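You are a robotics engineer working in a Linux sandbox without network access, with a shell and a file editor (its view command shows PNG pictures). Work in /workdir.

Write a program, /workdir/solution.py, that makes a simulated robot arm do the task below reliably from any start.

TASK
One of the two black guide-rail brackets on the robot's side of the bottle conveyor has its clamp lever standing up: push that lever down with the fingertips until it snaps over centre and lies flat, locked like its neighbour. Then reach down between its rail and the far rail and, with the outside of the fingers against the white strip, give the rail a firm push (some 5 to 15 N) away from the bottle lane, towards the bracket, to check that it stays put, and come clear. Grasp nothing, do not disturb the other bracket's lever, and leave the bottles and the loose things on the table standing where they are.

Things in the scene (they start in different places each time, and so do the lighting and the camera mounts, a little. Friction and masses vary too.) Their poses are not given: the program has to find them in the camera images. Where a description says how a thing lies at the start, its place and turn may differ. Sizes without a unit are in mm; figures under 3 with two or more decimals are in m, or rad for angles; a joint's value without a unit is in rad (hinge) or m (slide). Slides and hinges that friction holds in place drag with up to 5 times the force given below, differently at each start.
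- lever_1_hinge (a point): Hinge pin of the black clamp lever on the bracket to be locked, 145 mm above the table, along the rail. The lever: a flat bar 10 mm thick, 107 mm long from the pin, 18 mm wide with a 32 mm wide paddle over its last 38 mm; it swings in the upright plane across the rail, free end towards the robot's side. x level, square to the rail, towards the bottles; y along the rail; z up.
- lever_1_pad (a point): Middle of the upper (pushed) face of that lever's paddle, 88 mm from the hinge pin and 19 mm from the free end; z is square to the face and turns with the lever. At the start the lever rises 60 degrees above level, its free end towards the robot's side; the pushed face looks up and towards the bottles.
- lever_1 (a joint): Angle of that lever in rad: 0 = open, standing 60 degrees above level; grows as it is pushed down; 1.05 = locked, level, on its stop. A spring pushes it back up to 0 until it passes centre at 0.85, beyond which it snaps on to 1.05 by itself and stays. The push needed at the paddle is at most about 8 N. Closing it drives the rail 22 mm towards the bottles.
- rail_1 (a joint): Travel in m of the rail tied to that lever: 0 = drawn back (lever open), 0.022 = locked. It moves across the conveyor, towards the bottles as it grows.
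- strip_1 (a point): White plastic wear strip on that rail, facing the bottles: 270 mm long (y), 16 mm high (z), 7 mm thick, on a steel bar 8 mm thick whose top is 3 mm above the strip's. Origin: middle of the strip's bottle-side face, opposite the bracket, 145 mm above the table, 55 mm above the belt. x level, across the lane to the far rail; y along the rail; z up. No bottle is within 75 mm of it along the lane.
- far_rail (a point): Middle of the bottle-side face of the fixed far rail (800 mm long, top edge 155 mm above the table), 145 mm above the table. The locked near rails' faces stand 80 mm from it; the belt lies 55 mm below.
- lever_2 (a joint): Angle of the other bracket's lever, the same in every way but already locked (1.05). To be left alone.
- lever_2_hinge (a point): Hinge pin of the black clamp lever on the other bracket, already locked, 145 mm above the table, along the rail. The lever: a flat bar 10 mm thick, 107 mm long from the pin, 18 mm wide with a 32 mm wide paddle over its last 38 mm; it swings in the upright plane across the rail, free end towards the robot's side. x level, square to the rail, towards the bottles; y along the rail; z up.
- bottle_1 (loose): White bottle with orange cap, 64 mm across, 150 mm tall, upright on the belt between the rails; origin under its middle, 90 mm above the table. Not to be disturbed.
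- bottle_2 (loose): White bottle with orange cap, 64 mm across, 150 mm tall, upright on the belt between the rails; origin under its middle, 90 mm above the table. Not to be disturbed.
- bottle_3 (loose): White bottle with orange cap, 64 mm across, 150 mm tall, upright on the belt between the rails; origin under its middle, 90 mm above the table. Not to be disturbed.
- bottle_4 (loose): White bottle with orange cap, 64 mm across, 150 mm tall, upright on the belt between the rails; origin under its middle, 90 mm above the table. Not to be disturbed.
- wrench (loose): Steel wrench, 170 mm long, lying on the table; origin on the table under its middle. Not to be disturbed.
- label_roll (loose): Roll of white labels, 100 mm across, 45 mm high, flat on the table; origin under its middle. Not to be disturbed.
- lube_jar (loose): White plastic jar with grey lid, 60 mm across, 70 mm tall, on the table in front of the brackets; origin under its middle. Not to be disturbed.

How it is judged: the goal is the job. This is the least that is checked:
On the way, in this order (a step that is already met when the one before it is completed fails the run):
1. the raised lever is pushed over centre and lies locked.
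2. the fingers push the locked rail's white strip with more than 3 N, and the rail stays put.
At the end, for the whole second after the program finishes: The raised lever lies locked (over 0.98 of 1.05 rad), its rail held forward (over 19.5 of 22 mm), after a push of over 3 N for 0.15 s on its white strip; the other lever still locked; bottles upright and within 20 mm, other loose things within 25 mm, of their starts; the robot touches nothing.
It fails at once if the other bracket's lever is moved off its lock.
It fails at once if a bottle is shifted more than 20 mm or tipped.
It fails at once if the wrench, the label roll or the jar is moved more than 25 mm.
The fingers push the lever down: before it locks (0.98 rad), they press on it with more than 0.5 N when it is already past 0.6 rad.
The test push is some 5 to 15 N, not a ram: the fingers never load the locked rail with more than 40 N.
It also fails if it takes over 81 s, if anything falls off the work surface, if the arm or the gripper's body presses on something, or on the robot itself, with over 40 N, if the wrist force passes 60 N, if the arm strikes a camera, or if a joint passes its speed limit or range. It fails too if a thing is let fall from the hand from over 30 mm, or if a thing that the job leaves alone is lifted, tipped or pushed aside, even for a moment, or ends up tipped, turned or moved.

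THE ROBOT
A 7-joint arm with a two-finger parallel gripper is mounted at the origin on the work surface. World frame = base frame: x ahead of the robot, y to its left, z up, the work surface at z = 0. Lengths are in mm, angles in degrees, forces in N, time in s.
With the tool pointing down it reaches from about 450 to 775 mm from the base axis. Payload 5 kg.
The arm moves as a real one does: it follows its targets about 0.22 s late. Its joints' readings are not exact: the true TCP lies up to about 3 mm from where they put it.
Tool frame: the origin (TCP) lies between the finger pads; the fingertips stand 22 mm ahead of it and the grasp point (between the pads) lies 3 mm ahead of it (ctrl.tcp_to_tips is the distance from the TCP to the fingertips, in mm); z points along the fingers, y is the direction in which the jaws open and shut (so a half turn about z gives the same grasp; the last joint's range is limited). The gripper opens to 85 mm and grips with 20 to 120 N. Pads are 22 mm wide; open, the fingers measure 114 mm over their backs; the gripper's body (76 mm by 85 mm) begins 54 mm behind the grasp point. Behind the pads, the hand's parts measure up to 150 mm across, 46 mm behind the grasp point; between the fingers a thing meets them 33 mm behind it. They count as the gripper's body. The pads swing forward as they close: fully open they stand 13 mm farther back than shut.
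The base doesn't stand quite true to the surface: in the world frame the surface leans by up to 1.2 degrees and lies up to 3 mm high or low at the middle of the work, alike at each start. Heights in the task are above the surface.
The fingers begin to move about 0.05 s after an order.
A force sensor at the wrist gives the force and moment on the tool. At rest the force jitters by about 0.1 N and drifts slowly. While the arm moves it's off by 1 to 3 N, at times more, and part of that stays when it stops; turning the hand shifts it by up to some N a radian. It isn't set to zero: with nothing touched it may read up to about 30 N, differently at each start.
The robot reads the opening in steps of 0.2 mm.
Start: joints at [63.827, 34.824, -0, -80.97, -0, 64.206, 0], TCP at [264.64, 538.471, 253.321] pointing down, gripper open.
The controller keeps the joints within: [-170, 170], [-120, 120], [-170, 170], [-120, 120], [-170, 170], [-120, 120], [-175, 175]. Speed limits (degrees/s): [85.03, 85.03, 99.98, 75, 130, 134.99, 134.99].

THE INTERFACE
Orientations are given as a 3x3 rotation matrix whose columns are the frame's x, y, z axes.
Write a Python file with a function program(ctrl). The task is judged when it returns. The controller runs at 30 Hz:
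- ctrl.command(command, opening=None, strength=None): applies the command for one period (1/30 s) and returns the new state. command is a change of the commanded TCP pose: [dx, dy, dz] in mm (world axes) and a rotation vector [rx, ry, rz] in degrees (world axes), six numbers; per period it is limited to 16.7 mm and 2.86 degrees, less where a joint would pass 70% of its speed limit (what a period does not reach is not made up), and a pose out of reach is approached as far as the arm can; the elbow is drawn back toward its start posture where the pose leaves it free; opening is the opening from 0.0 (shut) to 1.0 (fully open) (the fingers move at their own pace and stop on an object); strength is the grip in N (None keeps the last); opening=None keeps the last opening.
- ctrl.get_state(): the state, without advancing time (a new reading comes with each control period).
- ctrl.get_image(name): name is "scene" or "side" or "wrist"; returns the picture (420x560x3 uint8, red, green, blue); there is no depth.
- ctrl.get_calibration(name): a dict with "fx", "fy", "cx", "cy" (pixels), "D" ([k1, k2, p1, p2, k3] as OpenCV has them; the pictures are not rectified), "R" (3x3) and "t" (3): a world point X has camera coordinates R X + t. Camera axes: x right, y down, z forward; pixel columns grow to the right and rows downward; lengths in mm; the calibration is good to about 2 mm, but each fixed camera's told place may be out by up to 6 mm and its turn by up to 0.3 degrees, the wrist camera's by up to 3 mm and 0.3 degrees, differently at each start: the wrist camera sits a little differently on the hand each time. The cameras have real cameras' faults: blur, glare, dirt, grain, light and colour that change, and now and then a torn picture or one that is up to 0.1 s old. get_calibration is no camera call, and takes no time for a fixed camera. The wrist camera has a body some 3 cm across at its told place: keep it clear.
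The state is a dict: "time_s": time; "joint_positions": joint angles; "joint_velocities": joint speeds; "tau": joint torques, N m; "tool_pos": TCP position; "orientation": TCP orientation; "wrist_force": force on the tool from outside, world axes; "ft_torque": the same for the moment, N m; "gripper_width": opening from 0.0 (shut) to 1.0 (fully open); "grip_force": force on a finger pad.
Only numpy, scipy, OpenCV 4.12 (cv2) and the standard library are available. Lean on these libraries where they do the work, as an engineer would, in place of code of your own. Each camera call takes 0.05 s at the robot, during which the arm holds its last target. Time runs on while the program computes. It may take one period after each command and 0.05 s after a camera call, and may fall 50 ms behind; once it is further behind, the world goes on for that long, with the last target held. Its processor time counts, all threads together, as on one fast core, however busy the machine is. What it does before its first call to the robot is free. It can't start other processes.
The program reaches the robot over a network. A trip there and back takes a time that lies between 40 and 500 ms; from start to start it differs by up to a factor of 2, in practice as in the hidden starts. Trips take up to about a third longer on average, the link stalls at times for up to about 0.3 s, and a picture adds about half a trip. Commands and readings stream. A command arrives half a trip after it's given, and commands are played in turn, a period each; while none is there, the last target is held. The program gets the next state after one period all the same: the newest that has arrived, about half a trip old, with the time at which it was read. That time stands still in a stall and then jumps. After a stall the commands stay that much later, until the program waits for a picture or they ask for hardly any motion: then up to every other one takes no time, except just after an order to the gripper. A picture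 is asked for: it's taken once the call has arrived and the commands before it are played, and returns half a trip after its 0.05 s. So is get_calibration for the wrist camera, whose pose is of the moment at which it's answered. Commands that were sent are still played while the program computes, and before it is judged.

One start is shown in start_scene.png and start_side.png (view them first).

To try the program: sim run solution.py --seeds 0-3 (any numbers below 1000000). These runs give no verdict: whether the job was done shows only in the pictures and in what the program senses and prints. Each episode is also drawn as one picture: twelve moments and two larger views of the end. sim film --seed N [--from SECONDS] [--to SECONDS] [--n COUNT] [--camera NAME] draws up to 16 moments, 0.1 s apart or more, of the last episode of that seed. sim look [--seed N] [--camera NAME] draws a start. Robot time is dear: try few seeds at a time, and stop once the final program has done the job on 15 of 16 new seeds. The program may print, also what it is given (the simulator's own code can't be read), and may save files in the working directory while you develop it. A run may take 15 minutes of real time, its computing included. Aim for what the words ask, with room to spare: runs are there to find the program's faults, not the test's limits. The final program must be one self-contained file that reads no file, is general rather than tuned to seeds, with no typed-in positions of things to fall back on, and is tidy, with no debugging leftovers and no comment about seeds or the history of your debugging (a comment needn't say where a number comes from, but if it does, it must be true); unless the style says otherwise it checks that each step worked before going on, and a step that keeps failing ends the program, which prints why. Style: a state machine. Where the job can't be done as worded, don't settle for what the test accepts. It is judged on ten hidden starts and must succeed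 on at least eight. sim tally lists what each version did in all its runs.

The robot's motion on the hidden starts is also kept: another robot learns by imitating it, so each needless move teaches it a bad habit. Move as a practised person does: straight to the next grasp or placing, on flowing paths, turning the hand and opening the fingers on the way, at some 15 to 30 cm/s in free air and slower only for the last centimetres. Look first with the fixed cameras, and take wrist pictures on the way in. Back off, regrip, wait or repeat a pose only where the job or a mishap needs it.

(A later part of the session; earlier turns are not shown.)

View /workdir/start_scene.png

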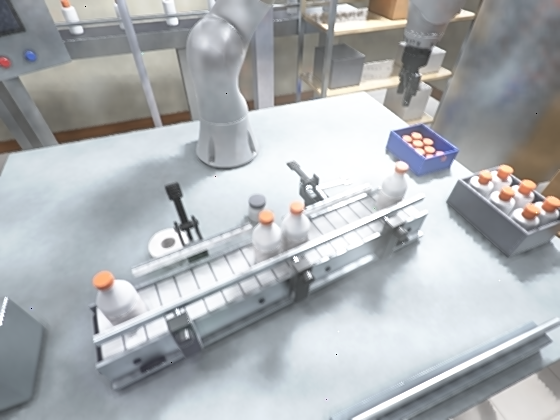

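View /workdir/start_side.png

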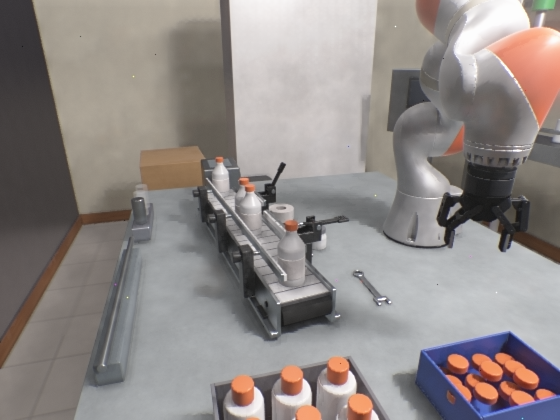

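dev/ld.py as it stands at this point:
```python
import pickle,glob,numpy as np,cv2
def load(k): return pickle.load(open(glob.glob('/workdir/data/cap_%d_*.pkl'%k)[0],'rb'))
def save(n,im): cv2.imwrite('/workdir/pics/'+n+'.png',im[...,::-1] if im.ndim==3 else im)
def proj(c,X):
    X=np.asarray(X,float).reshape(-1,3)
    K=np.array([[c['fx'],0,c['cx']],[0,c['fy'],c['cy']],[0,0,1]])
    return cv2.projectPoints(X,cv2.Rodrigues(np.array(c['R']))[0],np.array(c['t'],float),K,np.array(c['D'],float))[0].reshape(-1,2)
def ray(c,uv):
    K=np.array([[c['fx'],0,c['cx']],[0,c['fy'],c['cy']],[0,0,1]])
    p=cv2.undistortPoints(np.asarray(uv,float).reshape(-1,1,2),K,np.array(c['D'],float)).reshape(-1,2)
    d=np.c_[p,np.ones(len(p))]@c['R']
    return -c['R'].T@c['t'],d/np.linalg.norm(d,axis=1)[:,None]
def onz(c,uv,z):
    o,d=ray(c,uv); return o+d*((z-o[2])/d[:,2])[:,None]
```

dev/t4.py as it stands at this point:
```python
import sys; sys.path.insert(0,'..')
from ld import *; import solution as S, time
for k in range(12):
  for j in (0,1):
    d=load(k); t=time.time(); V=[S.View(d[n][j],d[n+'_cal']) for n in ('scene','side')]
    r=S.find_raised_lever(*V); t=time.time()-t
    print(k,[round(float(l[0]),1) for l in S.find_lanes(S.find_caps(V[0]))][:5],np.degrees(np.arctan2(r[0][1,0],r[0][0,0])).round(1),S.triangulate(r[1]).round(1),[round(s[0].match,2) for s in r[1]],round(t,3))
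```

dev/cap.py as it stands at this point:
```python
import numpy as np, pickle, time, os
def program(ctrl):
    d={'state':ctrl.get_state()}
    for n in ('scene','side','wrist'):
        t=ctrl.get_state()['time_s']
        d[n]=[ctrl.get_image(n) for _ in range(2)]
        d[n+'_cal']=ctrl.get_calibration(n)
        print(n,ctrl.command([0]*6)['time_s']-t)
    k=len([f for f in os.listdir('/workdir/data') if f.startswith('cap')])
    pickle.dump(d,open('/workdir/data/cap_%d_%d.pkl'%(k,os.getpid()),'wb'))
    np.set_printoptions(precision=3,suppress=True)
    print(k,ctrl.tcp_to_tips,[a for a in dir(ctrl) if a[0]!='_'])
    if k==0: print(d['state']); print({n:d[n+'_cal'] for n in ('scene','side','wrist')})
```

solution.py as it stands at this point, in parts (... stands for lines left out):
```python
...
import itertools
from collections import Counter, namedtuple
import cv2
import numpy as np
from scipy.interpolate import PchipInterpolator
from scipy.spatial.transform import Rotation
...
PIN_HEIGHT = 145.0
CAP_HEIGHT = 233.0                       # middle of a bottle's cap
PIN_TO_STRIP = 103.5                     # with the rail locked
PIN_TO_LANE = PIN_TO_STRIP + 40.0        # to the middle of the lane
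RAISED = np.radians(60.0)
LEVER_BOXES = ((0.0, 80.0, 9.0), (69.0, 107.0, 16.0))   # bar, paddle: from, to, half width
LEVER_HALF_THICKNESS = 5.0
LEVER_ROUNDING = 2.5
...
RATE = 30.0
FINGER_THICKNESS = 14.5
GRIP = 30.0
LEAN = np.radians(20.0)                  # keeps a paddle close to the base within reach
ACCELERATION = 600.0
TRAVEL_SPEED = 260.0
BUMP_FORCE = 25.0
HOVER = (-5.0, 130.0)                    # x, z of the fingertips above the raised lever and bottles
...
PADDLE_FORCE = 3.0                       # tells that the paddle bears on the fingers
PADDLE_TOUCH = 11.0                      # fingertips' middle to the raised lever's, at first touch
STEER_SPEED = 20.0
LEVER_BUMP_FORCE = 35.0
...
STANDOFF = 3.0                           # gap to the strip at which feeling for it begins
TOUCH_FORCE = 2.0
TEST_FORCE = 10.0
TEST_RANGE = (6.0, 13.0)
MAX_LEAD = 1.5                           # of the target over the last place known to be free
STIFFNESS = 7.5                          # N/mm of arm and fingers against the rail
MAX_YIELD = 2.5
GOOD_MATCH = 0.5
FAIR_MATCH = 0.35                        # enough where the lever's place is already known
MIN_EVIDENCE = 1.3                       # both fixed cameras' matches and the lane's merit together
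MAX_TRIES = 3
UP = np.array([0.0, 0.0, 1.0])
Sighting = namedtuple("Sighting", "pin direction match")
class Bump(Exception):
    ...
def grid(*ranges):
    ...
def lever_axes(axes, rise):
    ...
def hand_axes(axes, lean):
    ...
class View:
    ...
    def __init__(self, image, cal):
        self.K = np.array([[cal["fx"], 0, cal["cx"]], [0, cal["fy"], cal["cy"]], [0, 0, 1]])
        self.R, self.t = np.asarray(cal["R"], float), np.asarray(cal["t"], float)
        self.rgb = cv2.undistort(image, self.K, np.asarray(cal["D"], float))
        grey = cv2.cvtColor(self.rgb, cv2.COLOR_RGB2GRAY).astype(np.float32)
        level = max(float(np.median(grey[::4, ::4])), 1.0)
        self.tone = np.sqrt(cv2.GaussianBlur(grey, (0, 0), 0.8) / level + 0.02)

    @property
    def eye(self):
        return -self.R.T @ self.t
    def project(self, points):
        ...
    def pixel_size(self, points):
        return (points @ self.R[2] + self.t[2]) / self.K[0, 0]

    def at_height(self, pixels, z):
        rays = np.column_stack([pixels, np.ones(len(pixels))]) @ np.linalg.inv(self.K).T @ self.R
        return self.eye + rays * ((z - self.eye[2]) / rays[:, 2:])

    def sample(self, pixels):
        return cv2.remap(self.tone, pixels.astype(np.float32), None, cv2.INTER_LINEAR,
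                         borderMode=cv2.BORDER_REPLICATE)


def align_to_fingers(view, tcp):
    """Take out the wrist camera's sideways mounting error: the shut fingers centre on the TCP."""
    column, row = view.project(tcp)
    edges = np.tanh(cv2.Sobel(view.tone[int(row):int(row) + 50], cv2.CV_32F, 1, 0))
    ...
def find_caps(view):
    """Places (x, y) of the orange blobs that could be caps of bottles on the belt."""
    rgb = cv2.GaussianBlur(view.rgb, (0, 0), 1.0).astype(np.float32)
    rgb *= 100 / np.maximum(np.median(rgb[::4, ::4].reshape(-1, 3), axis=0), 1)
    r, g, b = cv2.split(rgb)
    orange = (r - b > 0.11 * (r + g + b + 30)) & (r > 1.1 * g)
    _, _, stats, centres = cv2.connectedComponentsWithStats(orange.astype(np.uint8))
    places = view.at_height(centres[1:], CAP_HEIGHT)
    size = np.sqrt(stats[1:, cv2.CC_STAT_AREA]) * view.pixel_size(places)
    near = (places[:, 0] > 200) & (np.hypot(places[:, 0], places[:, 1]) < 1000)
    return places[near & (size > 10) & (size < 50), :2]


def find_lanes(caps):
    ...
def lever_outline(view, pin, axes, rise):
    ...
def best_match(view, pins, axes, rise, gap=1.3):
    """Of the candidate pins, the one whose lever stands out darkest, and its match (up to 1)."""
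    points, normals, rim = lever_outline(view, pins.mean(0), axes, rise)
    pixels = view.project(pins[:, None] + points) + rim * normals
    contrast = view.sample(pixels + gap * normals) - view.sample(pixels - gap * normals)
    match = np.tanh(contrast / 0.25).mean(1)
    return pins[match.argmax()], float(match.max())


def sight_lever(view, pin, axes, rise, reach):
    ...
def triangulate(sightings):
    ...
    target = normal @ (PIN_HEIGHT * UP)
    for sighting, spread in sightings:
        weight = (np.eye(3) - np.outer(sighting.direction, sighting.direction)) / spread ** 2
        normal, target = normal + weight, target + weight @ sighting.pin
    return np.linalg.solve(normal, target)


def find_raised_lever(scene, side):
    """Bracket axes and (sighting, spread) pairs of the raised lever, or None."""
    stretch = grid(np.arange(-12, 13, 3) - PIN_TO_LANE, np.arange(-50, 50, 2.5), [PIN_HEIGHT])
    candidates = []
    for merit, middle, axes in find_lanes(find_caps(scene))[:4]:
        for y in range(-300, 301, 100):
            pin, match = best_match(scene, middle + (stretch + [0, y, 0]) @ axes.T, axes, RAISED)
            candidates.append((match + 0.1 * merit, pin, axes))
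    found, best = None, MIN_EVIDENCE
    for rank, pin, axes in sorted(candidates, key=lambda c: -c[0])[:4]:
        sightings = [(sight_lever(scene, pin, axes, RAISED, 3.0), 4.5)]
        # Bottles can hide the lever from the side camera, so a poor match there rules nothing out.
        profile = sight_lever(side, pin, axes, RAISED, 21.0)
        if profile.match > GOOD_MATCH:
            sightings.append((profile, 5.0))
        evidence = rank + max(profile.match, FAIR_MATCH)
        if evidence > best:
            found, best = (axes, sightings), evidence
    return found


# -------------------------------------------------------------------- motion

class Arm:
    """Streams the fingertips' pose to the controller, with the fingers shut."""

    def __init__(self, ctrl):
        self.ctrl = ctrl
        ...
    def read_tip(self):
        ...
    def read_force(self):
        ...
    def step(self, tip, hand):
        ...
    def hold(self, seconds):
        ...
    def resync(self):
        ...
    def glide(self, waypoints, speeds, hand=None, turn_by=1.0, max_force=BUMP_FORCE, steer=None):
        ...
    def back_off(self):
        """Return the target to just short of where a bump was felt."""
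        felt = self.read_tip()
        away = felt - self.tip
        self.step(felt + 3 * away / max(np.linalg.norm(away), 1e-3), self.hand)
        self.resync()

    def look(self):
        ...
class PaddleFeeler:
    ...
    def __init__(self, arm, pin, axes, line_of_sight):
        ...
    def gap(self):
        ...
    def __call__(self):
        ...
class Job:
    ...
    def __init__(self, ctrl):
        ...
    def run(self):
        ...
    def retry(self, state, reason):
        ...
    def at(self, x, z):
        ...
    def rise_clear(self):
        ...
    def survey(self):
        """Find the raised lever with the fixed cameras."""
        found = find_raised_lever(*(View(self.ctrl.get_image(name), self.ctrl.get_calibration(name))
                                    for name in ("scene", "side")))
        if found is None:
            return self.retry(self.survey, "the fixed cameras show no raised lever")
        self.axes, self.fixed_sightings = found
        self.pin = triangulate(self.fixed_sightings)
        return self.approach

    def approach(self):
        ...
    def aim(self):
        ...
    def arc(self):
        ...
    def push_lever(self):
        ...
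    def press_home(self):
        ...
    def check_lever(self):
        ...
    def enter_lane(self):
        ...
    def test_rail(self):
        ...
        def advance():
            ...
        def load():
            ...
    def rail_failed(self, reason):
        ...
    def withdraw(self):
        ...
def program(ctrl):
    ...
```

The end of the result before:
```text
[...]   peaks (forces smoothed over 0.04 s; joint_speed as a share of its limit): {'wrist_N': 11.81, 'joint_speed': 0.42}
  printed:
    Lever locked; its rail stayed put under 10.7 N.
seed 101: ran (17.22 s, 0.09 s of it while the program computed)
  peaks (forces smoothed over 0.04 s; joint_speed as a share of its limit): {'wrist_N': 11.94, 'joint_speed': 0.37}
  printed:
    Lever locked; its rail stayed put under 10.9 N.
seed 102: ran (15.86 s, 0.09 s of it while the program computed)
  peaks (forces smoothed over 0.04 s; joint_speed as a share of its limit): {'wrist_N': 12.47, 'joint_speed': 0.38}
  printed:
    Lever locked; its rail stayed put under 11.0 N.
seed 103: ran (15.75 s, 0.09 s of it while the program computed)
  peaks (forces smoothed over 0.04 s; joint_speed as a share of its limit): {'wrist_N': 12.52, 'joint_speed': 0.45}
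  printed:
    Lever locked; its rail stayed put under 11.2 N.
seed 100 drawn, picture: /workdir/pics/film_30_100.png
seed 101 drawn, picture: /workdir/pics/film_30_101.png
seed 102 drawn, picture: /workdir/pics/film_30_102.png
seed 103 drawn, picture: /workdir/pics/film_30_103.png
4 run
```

```bash
cd /workdir; python3 - <<'E'
s=open('solution.py').read()
a='''        felt = self.read_tip()
        away = felt - self.tip
        self.step(felt + 3 * away / max(np.linalg.norm(away), 1e-3), self.hand)
'''
assert a in s
s=s.replace(a,'''        away = self.read_tip() - self.tip
        lead = max(np.linalg.norm(away), 1e-3)
        steps = int(np.ceil((lead + 3) * RATE / TRAVEL_SPEED))
        for _ in range(steps):
            self.step(self.tip + away * (lead + 3) / (lead * steps), self.hand)
''')
open('solution.py','w').write(s)
E
sim film --seed 103 --from 3 --to 14.5 --n 16 --camera wrist; sim film --seed 103 --from 1 --to 14.5 --n 16 --camera side; ls -t pics | head -3; sim run solution.py --seeds 200-203
```

```text
picture: /workdir/pics/part_0_103.png
picture: /workdir/pics/part_1_103.png
part_1_103.png
part_0_103.png
film_30_103.png
seed 200: ran (14.56 s, 0.1 s of it while the program computed)
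  peaks (forces smoothed over 0.04 s; joint_speed as a share of its limit): {'wrist_N': 11.68, 'joint_speed': 0.4}
  printed:
    Lever locked; its rail stayed put under 10.5 N.
seed 201: ran (15.02 s, 0.09 s of it while the program computed)
  peaks (forces smoothed over 0.04 s; joint_speed as a share of its limit): {'wrist_N': 12.25, 'joint_speed': 0.42}
  printed:
    Lever locked; its rail stayed put under 10.9 N.
seed 202: ran (16.63 s, 0.1 s of it while the program computed)
  peaks (forces smoothed over 0.04 s; joint_speed as a share of its limit): {'wrist_N': 11.25, 'joint_speed': 0.36}
  printed:
    Lever locked; its rail stayed put under 10.3 N.
seed 203: ran (4.88 s, 0.16 s of it while the program computed)
  peaks (forces smoothed over 0.04 s; joint_speed as a share of its limit): {'wrist_N': 0.03, 'joint_speed': 0.0}
  printed:
    Trying again: the fixed cameras show no raised lever.
    Trying again: the fixed cameras show no raised lever.
    Giving up after 3 tries: the fixed cameras show no raised lever.
seed 200 drawn, picture: /workdir/pics/film_34_200.png
seed 201 drawn, picture: /workdir/pics/film_34_201.png
seed 202 drawn, picture: /workdir/pics/film_34_202.png
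4 run
```

View /workdir/pics/part_1_103.png

```bash
cd /workdir; sim run dev/cap.py --seeds 203-203 | head -1; cd dev; python3 -c "
import sys; sys.path.insert(0,'..')
from ld import *; import solution as S
d=load(12); save('z',cv2.resize(np.hstack([d['scene'][0],d['side'][0]]),None,fx=1.6,fy=1.6,interpolation=cv2.INTER_CUBIC))
v=S.View(d['scene'][0],d['scene_cal']); c=S.find_caps(v); print(c.round(),[(l[0],l[1].round()) for l in S.find_lanes(c)])"
```

View /workdir/pics/z.png

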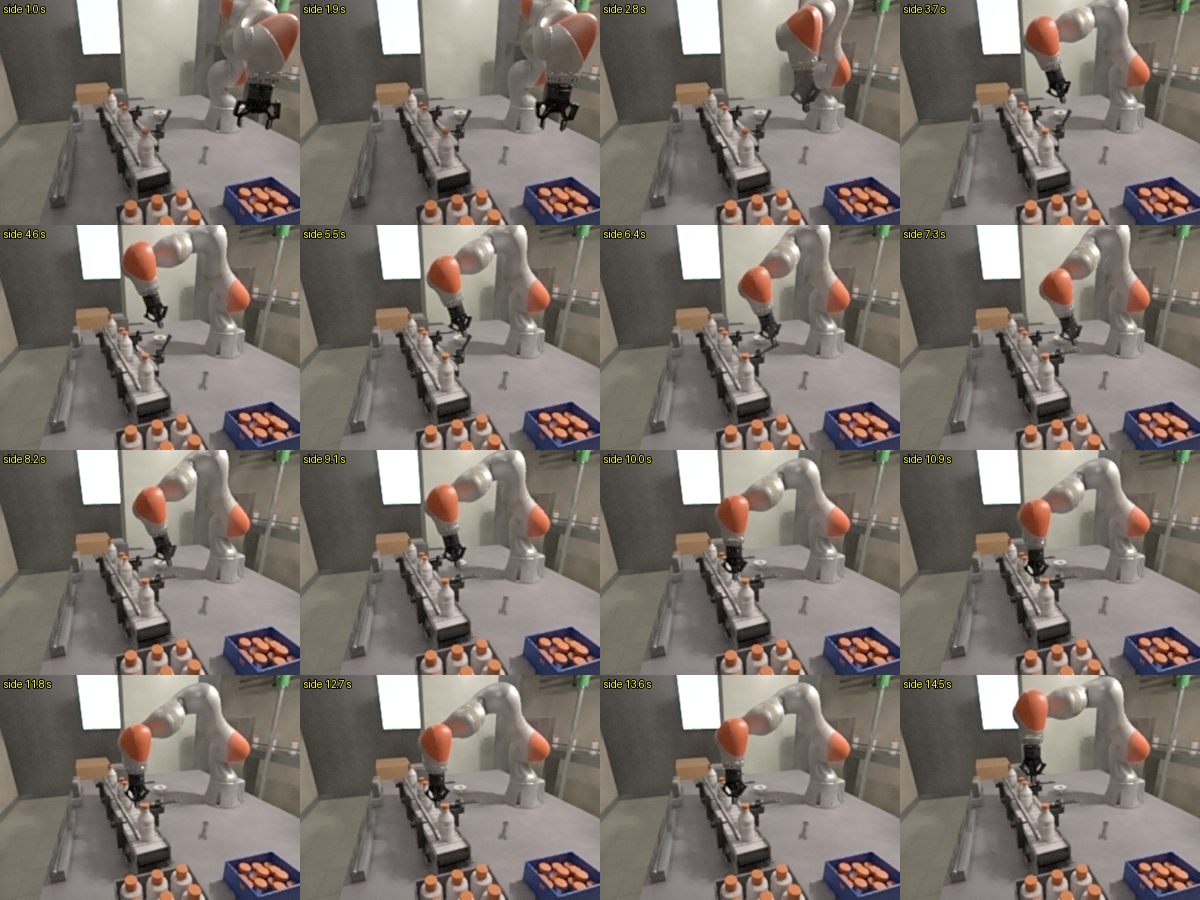

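```text
seed 203: ran (4.98 s)
[[506. 427.]
 [680. 533.]
 [679. 472.]
 [635. 300.]
 [736. 534.]
 [790. 507.]
 [740. 470.]] [(np.float64(1.999999999999993), array([686., 417.,   0.]))]
```

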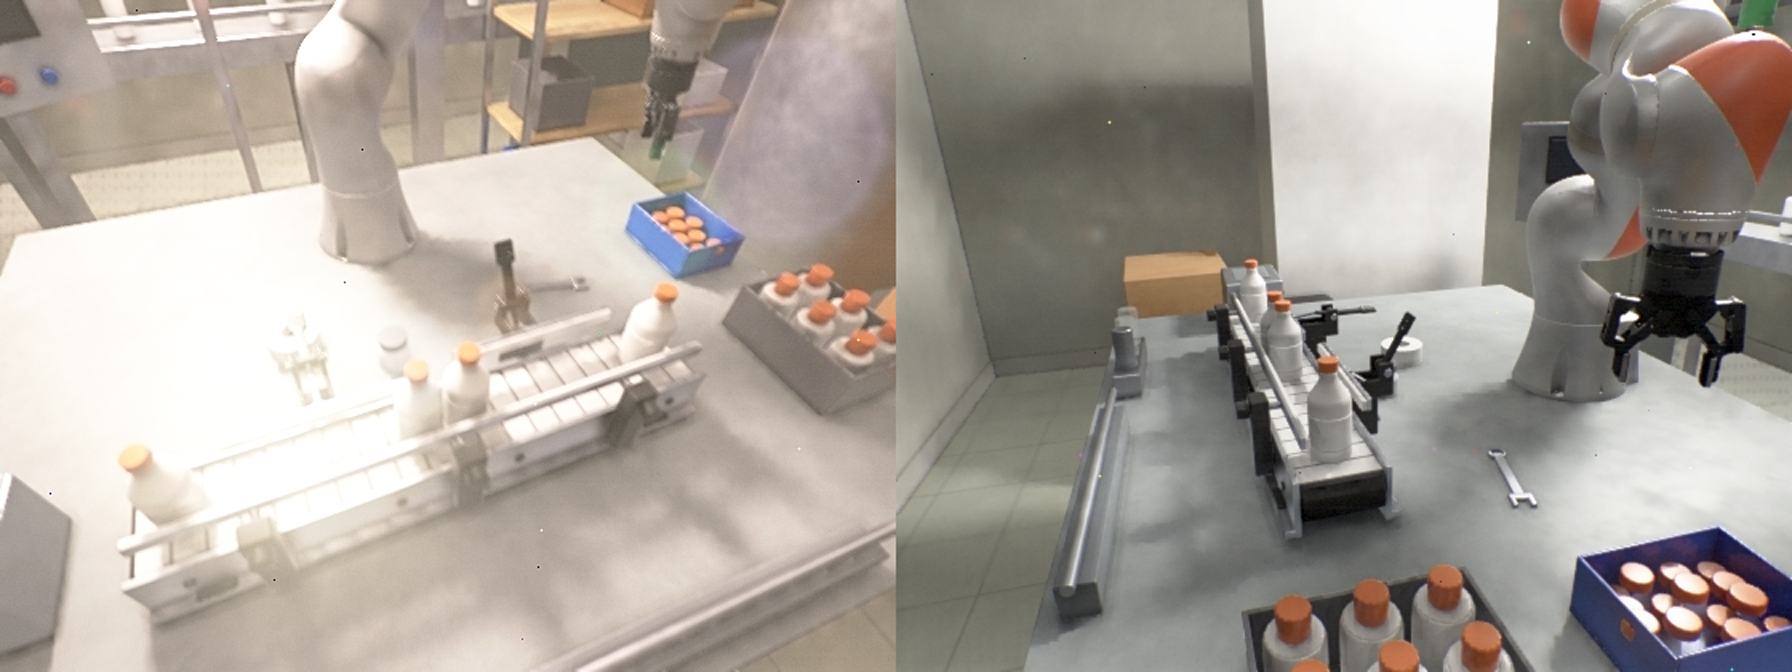

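```bash
cd /workdir; mkdir -p data/look; time (for s in $(seq 300 371); do for c in scene side; do f=$(sim look --seed $s --camera $c | awk '{print $2}'); mv $f data/look/${c}_$s.png; done; done); cd dev; python3 -c "
from ld import *
for c in ('scene','side'):
    ims=[cv2.imread('../data/look/%s_%d.png'%(c,s))[...,::-1] for s in range(300,372)]
    ims=[cv2.resize(i[100:380,0:520] if c=='scene' else i[130:340,100:490],(247,133),interpolation=cv2.INTER_AREA) for i in ims]
    save('all_'+c,np.vstack([np.hstack(ims[i:i+8]) for i in range(0,72,8)]))"
```

View /workdir/pics/all_scene.png

View /workdir/pics/all_side.png

```text

real	2m58.105s
user	0m4.124s
sys	0m1.153s
```

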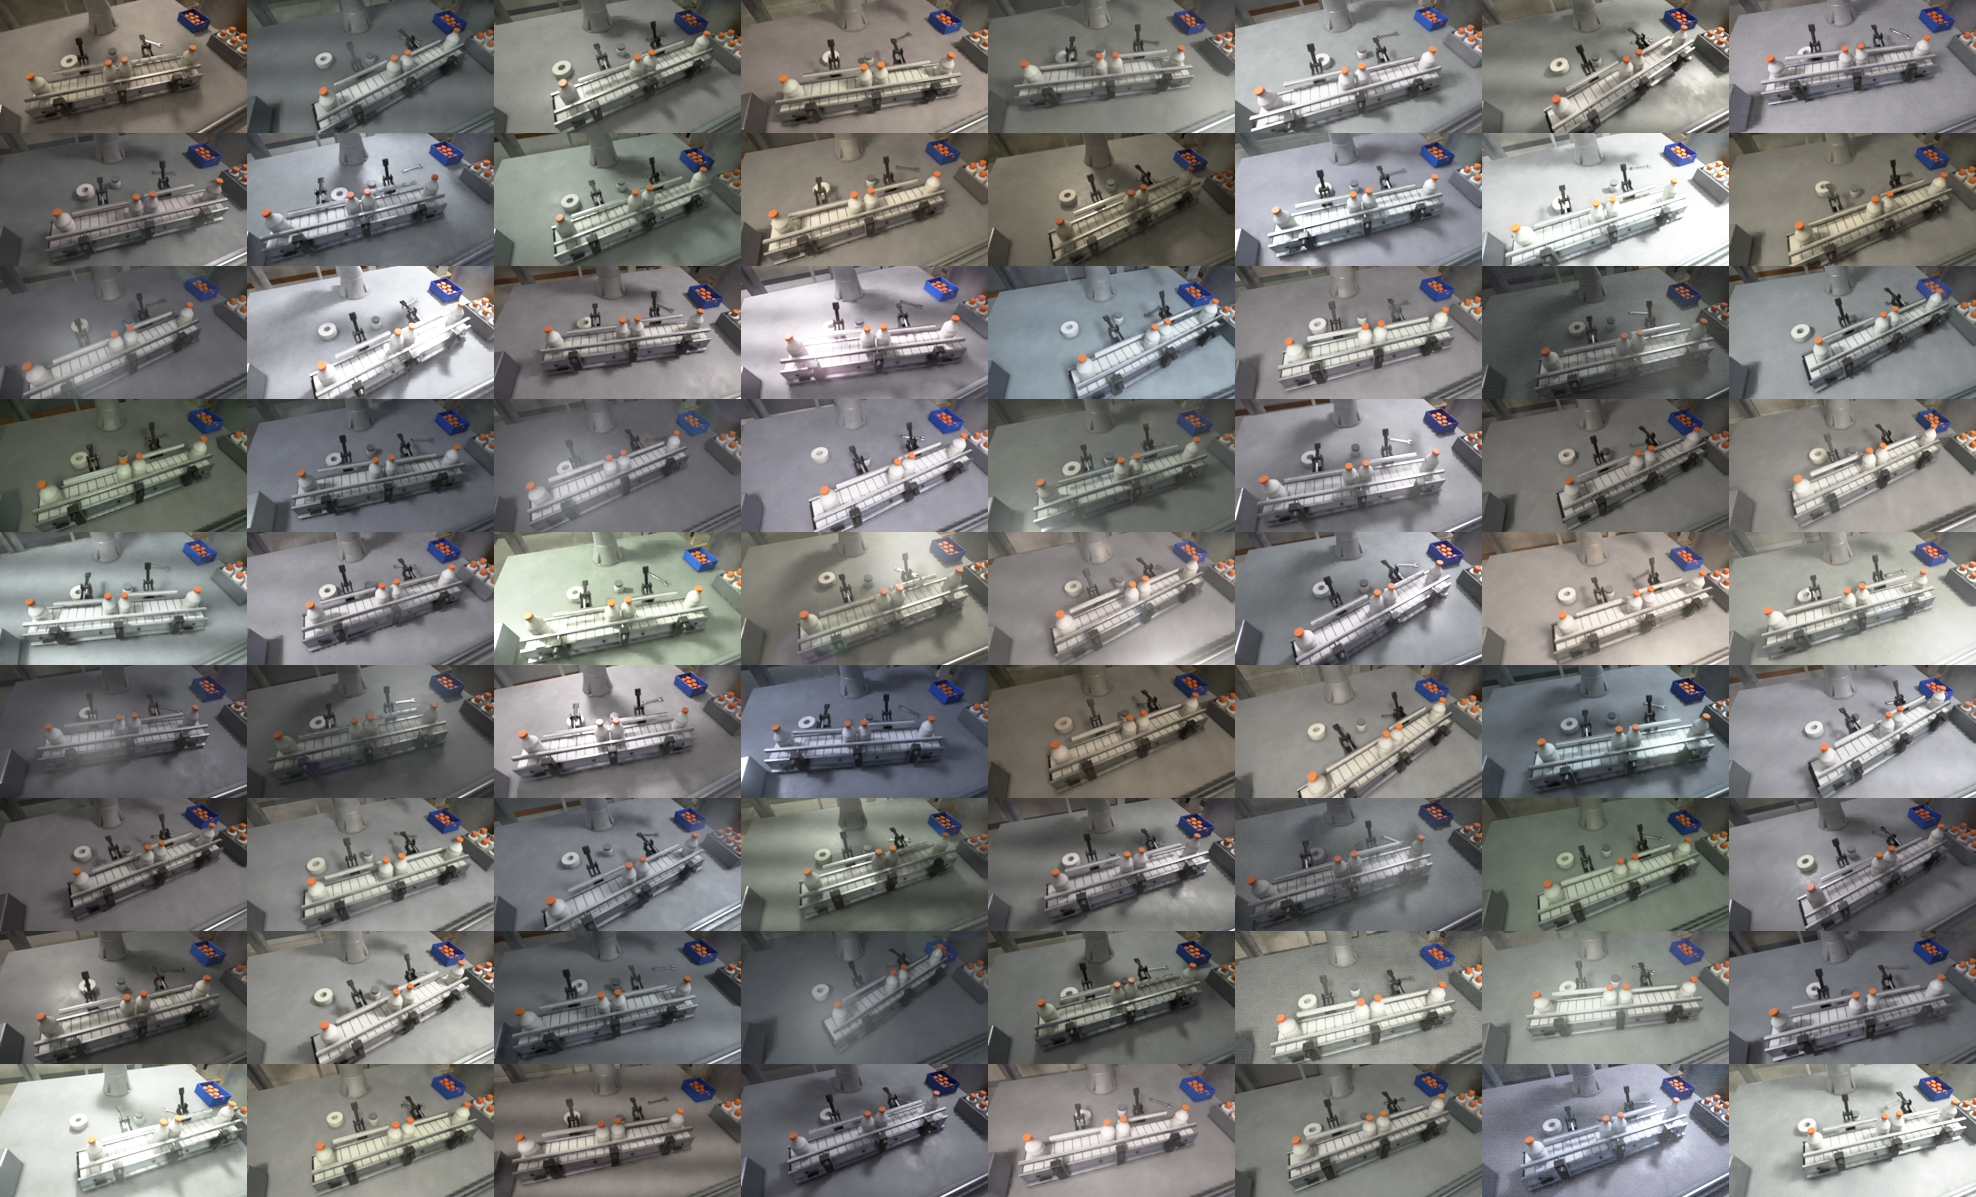

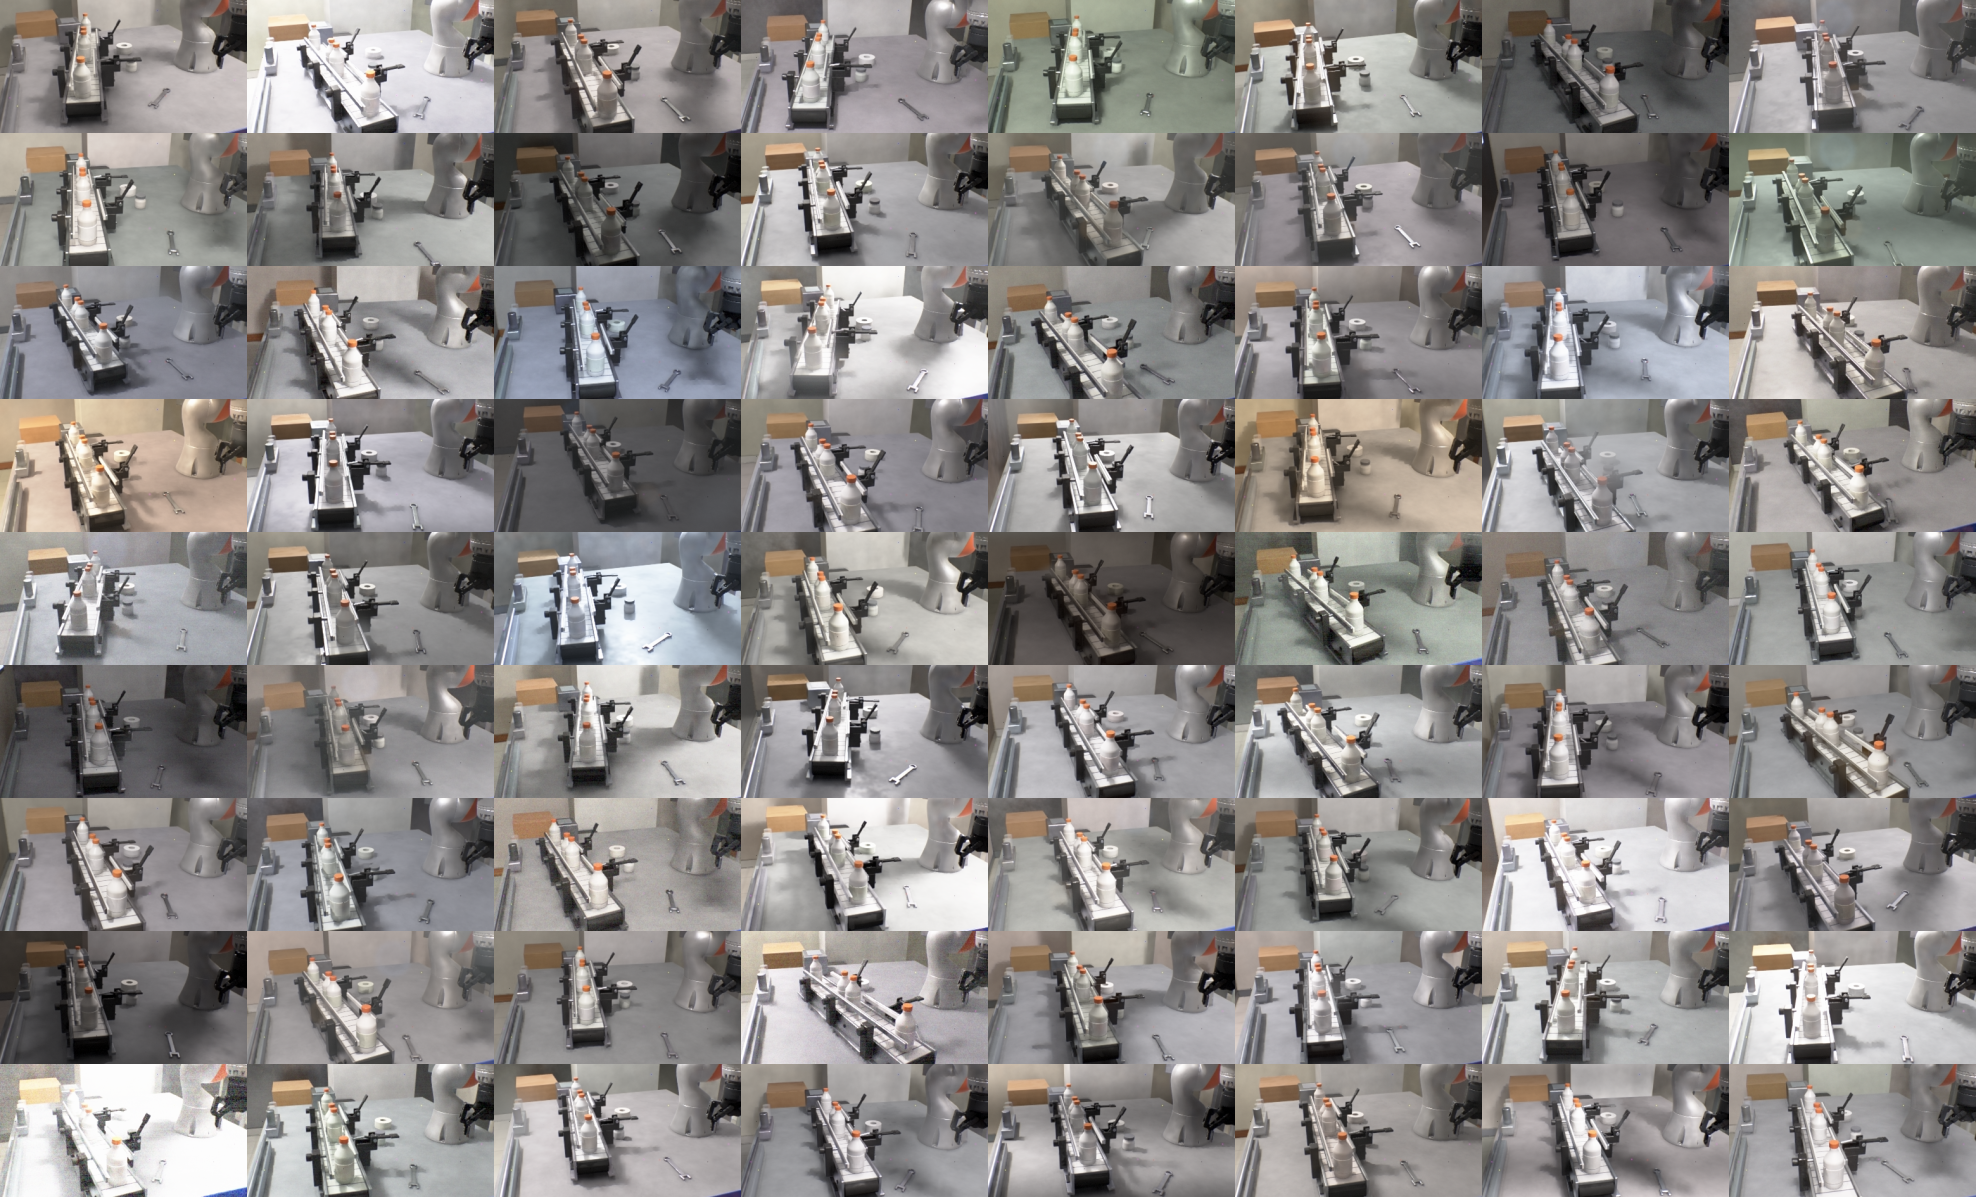

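```bash
cd /workdir; sed -i 's/for _ in range(2)/for _ in range(1)/' dev/cap.py; for s in 301 316 326 335 341 359 364 314 347 330 336; do sim run dev/cap.py --seeds $s-$s | head -1; done
cp solution.py dev/sol_v1.py
python3 - <<'E'
s=open('solution.py').read()
def rep(a,b):
    global s
    assert s.count(a)==1,a
    s=s.replace(a,b)
rep('''        self.tone = np.sqrt(cv2.GaussianBlur(grey, (0, 0), 0.8) / level + 0.02)
''','''        self.tone = np.sqrt(cv2.GaussianBlur(grey, (0, 0), 0.8) / level + 0.02)
        # Haze and glare flatten edges, so these are measured against the contrast around them.
        detail = self.tone - cv2.blur(self.tone, (31, 31))
        self.contrast = 0.02 + np.sqrt(np.maximum(cv2.blur(detail * detail, (41, 41)), 0))
''')
rep('''    def sample(self, pixels):
        return cv2.remap(self.tone, pixels.astype(np.float32), None, cv2.INTER_LINEAR,
                         borderMode=cv2.BORDER_REPLICATE)
''','''    def edge_strength(self, pixels, steps):
        """From -1 to 1: how much lighter it is a step ahead of each pixel than a step behind."""
        def sample(picture, where):
            return cv2.remap(picture, where.astype(np.float32), None, cv2.INTER_LINEAR,
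                             borderMode=cv2.BORDER_REPLICATE)
        rise = sample(self.tone, pixels + steps) - sample(self.tone, pixels - steps)
        return np.tanh(rise / sample(self.contrast, pixels))
''')
rep('''    contrast = view.sample(pixels + gap * normals) - view.sample(pixels - gap * normals)
    match = np.tanh(contrast / 0.25).mean(1)
''','''    match = view.edge_strength(pixels, gap * normals).mean(1)
''')
a=s.index("    rgb = cv2.GaussianBlur(view.rgb"); b=s.index("    _, _, stats")
s=s[:a]+'''    r, g, b = cv2.split(cv2.GaussianBlur(view.rgb, (0, 0), 1.2).astype(np.float32))
    window = np.ones((25, 25), np.uint8)
    warmth = cv2.morphologyEx(r - (g + 2 * b) / 3, cv2.MORPH_TOPHAT, window)
    orange = warmth > np.maximum(np.median(warmth[::4, ::4]) + 16,
                                 0.55 * cv2.dilate(warmth, np.ones((11, 11), np.uint8)))
'''+s[b:]
a=s.index("def find_raised_lever"); b=s.index("# -------------------------------------------------------------------- motion")
s=s[:a]+'''def find_raised_lever(views):
    """Bracket axes and (sighting, spread) pairs of the raised lever, or None.

    Glare or a bottle can hide things from one camera, so each may offer lanes and levers.
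    """
    lanes = []
    for view, count, trust in zip(views, (3, 1), (0.1, 0.06)):
        lanes += [(trust * merit, middle, axes)
                  for merit, middle, axes in find_lanes(find_caps(view))[:count]]
    stretch = grid(np.arange(-15, 16, 3) - PIN_TO_LANE, np.arange(-75, 75, 3), [PIN_HEIGHT])
    found, best = None, MIN_EVIDENCE
    for view, other in zip(views, views[::-1]):
        candidates = []
        for merit, middle, axes in lanes:
            for y in (-300, -150, 0, 150, 300):
                pin, match = best_match(view, middle + (stretch + [0, y, 0]) @ axes.T, axes, RAISED)
                candidates.append((match + merit, merit, pin, axes))
        for _, merit, pin, axes in sorted(candidates, key=lambda c: -c[0])[:2]:
            pair = (sight_lever(view, pin, axes, RAISED, 3.0),
                    sight_lever(other, pin, axes, RAISED, 30.0))
            evidence = merit + sum(max(s.match, GOOD_MATCH) for s in pair)
            clear = [(s, 4.5) for s in pair if s.match > GOOD_MATCH]
            if clear and evidence > best:
                found, best = (axes, clear), evidence
    return found


'''+s[b:]
rep('''find_raised_lever(*(View(self.ctrl.get_image(name), self.ctrl.get_calibration(name))
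                                    for name in ("scene", "side")))''','''find_raised_lever([View(self.ctrl.get_image(name), self.ctrl.get_calibration(name))
                                   for name in ("scene", "side")])''')
open('solution.py','w').write(s)
E
cd dev; cat > t4.py <<'E'
import sys; sys.path.insert(0,'..')
from ld import *; import solution as S, sol_v1 as O, time
np.set_printoptions(precision=0,suppress=True)
def yaw(A): return round(np.degrees(np.arctan2(A[1,0],A[0,0])),1)
for k in range(24):
    d=load(k); t=time.time(); V=[S.View(d[n][0],d[n+'_cal']) for n in ('scene','side')]
    r=S.find_raised_lever(V); t=time.time()-t
    o=O.find_raised_lever(*[O.View(d[n][0],d[n+'_cal']) for n in ('scene','side')])
    L=[[(round(float(l[0]),1),float(yaw(l[2]))) for l in S.find_lanes(S.find_caps(v))][:2] for v in V]
    if r is None: print(k,'NONE',L); continue
    p=S.triangulate(r[1]); A=r[0]
    false=[]
    for v in V:
        f=0
        for y in (-450,-350,-250,-150,150,250,350,450):
            f=max(f,S.best_match(v,p+S.grid(np.arange(-15,16,3),np.arange(-50,50,3)+y,[0])@A.T,A,S.RAISED)[1])
        false.append(round(f,2))
    print(k,L,yaw(A),p,[round(s[0].match,2) for s in r[1]],'false',false,round(t,2),'old',o and (O.triangulate(o[1])-p))
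E
python3 t4.py
```

```text
seed 301: ran (3.23 s)
seed 316: ran (2.71 s)
seed 326: ran (3.29 s)
seed 335: ran (2.8 s)
seed 341: ran (2.81 s)
seed 359: ran (3.01 s)
seed 364: ran (3.02 s)
seed 314: ran (3.31 s)
seed 347: ran (2.77 s)
seed 330: ran (3.44 s)
seed 336: ran (3.4 s)
0 [[(4.0, -12.2), (3.8, -11.1)], [(2.8, -8.8), (2.6, 19.8)]] -11.1 [ 453. -143.  145.] [0.99, 0.93] false [0.39, 0.23] 0.21 old [-0. -1. -0.]
1 [[(3.8, 20.3), (3.0, -30.1)], [(3.8, 19.7), (3.0, 19.1)]] 20.3 [514. -43. 143.] [0.98, 0.94] false [0.24, 0.4] 0.2 old [ 1.  0. -0.]
2 [[(3.9, -16.5), (3.0, -16.2)], [(2.9, -15.4), (2.0, -15.5)]] -16.5 [ 476. -229.  144.] [0.92, 0.99] false [0.42, 0.64] 0.19 old [ 1. -0. -1.]
3 [[(3.9, -9.4), (3.7, -6.6)], [(2.9, -6.0), (2.0, -5.6)]] -6.6 [ 485. -218.  147.] [0.99, 0.93] false [0.29, 0.2] 0.2 old [ 1. -0. -1.]
4 [[(3.3, -13.2), (3.0, 14.2)], [(3.9, 13.3), (3.8, 13.5)]] 14.2 [528. -63. 143.] [0.9, 0.98] false [0.24, 0.2] 0.19 old [ 0.  1. -0.]
5 [[(3.9, -17.4), (3.8, -17.2)], [(3.0, -15.5), (2.7, 36.5)]] -17.4 [601. 171. 139.] [0.89, 0.92] false [0.42, 0.59] 0.17 old [ 1. -0.  0.]
6 [[(3.8, -0.6), (3.6, -5.1)], [(2.7, -0.8), (2.0, -1.5)]] -0.6 [481. 237. 140.] [0.97, 0.95] false [0.39, 0.2] 0.18 old [ 1. -0.  0.]
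7 [[(3.7, -10.6), (3.6, -7.2)], [(2.7, -9.3), (2.0, -4.2)]] -10.6 [ 503. -146.  146.] [0.94, 0.98] false [0.27, 0.33] 0.17 old [ 1.  0. -0.]
8 [[(3.9, -1.7), (3.5, -3.4)], [(3.0, -3.7), (2.0, -3.6)]] -1.7 [537. 195. 141.] [0.91, 0.9] false [0.57, 0.17] 0.2 old [ 1. -1. -0.]
9 [[(3.7, -2.3), (3.6, -4.9)], [(3.0, -3.4), (2.9, 15.6)]] -2.3 [520.  81. 140.] [0.93, 0.96] false [0.32, 0.24] 0.17 old [-0. -2.  0.]
10 [[(3.9, -7.0), (3.9, -6.9)], [(2.9, 17.6), (2.9, -6.2)]] -7.0 [ 444. -248.  144.] [0.94, 0.99] false [0.38, 0.18] 0.18 old [ 1.  0. -0.]
11 [[(3.8, -8.1), (3.8, -8.3)], [(3.0, -7.7), (2.0, -7.6)]] -8.1 [550. 238. 142.] [0.91, 0.94] false [0.48, 0.2] 0.18 old [ 0. -1. -0.]
12 [[(3.8, 1.7), (3.0, -15.7)], [(2.9, 1.3), (2.5, 11.3)]] 1.7 [482. 144. 141.] [0.97, 0.92] false [0.31, 0.19] 0.2 old None
13 [[(3.9, 8.1), (3.3, -13.4)], [(3.9, 8.1), (2.9, 8.1)]] 8.1 [ 529. -121.  145.] [0.88, 0.89] false [0.25, 0.14] 0.18 old [ 1. -0.  0.]
14 [[(3.9, 3.3), (3.5, -4.1)], [(3.0, 14.8), (2.8, 3.4)]] 3.3 [478.  79. 145.] [0.97, 0.93] false [0.43, 0.2] 0.18 old [ 1.  0. -0.]
15 [[(3.9, 4.7), (2.9, 2.9)], [(2.9, 5.1), (2.6, 9.7)]] 4.7 [ 461. -238.  144.] [0.88, 0.97] false [0.27, 0.1] 0.2 old [ 0. -0. -0.]
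16 [[(3.7, 0.5), (3.7, -7.0)], [(2.9, 0.8), (2.6, 2.1)]] 0.5 [526. 196. 142.] [0.93, 0.95] false [0.57, 0.29] 0.18 old [ 1. -1. -0.]
17 [[(3.8, -8.7), (3.7, -9.5)], [(2.9, -7.8), (2.9, 17.2)]] -8.7 [458. 111. 138.] [0.95, 0.92] false [0.32, 0.15] 0.17 old [ 1. -0. -0.]
18 [[(3.0, 16.5), (2.9, -1.1)], [(3.9, 16.2), (2.9, 16.2)]] 16.5 [475. -56. 147.] [0.92, 0.86] false [0.29, 0.36] 0.18 old [ 0. -0.  0.]
19 [[(3.8, 3.3), (3.6, -3.8)], [(3.8, 2.8), (3.0, 2.1)]] 3.3 [494. 290. 141.] [0.94, 0.96] false [0.38, 0.12] 0.18 old [ 0. -0. -0.]
20 [[(3.7, -1.5), (3.7, -3.3)], [(2.9, -2.8), (2.0, -2.6)]] -3.3 [525.  89. 140.] [0.97, 0.93] false [0.45, 0.19] 0.18 old [ 0. -0.  0.]
21 [[(2.9, -4.8), (2.9, 0.2)], [(3.8, 12.7), (3.7, 11.8)]] 13.4 [417. 278. 140.] [0.95, 0.93] false [0.34, 0.22] 0.17 old [ 1. -0. -0.]
22 [[(3.9, 6.7), (3.0, 6.4)], [(2.7, 6.6), (2.0, 7.2)]] 6.7 [512. -75. 145.] [0.82, 0.94] false [0.34, 0.14] 0.17 old [ 4. -0.  0.]
23 [[(3.3, -13.2), (3.2, -16.2)], [(2.9, 7.1), (2.0, 6.8)]] 6.4 [ 510. -146.  145.] [0.98, 0.86] false [0.27, 0.16] 0.18 old [-0. -0.  0.]
```

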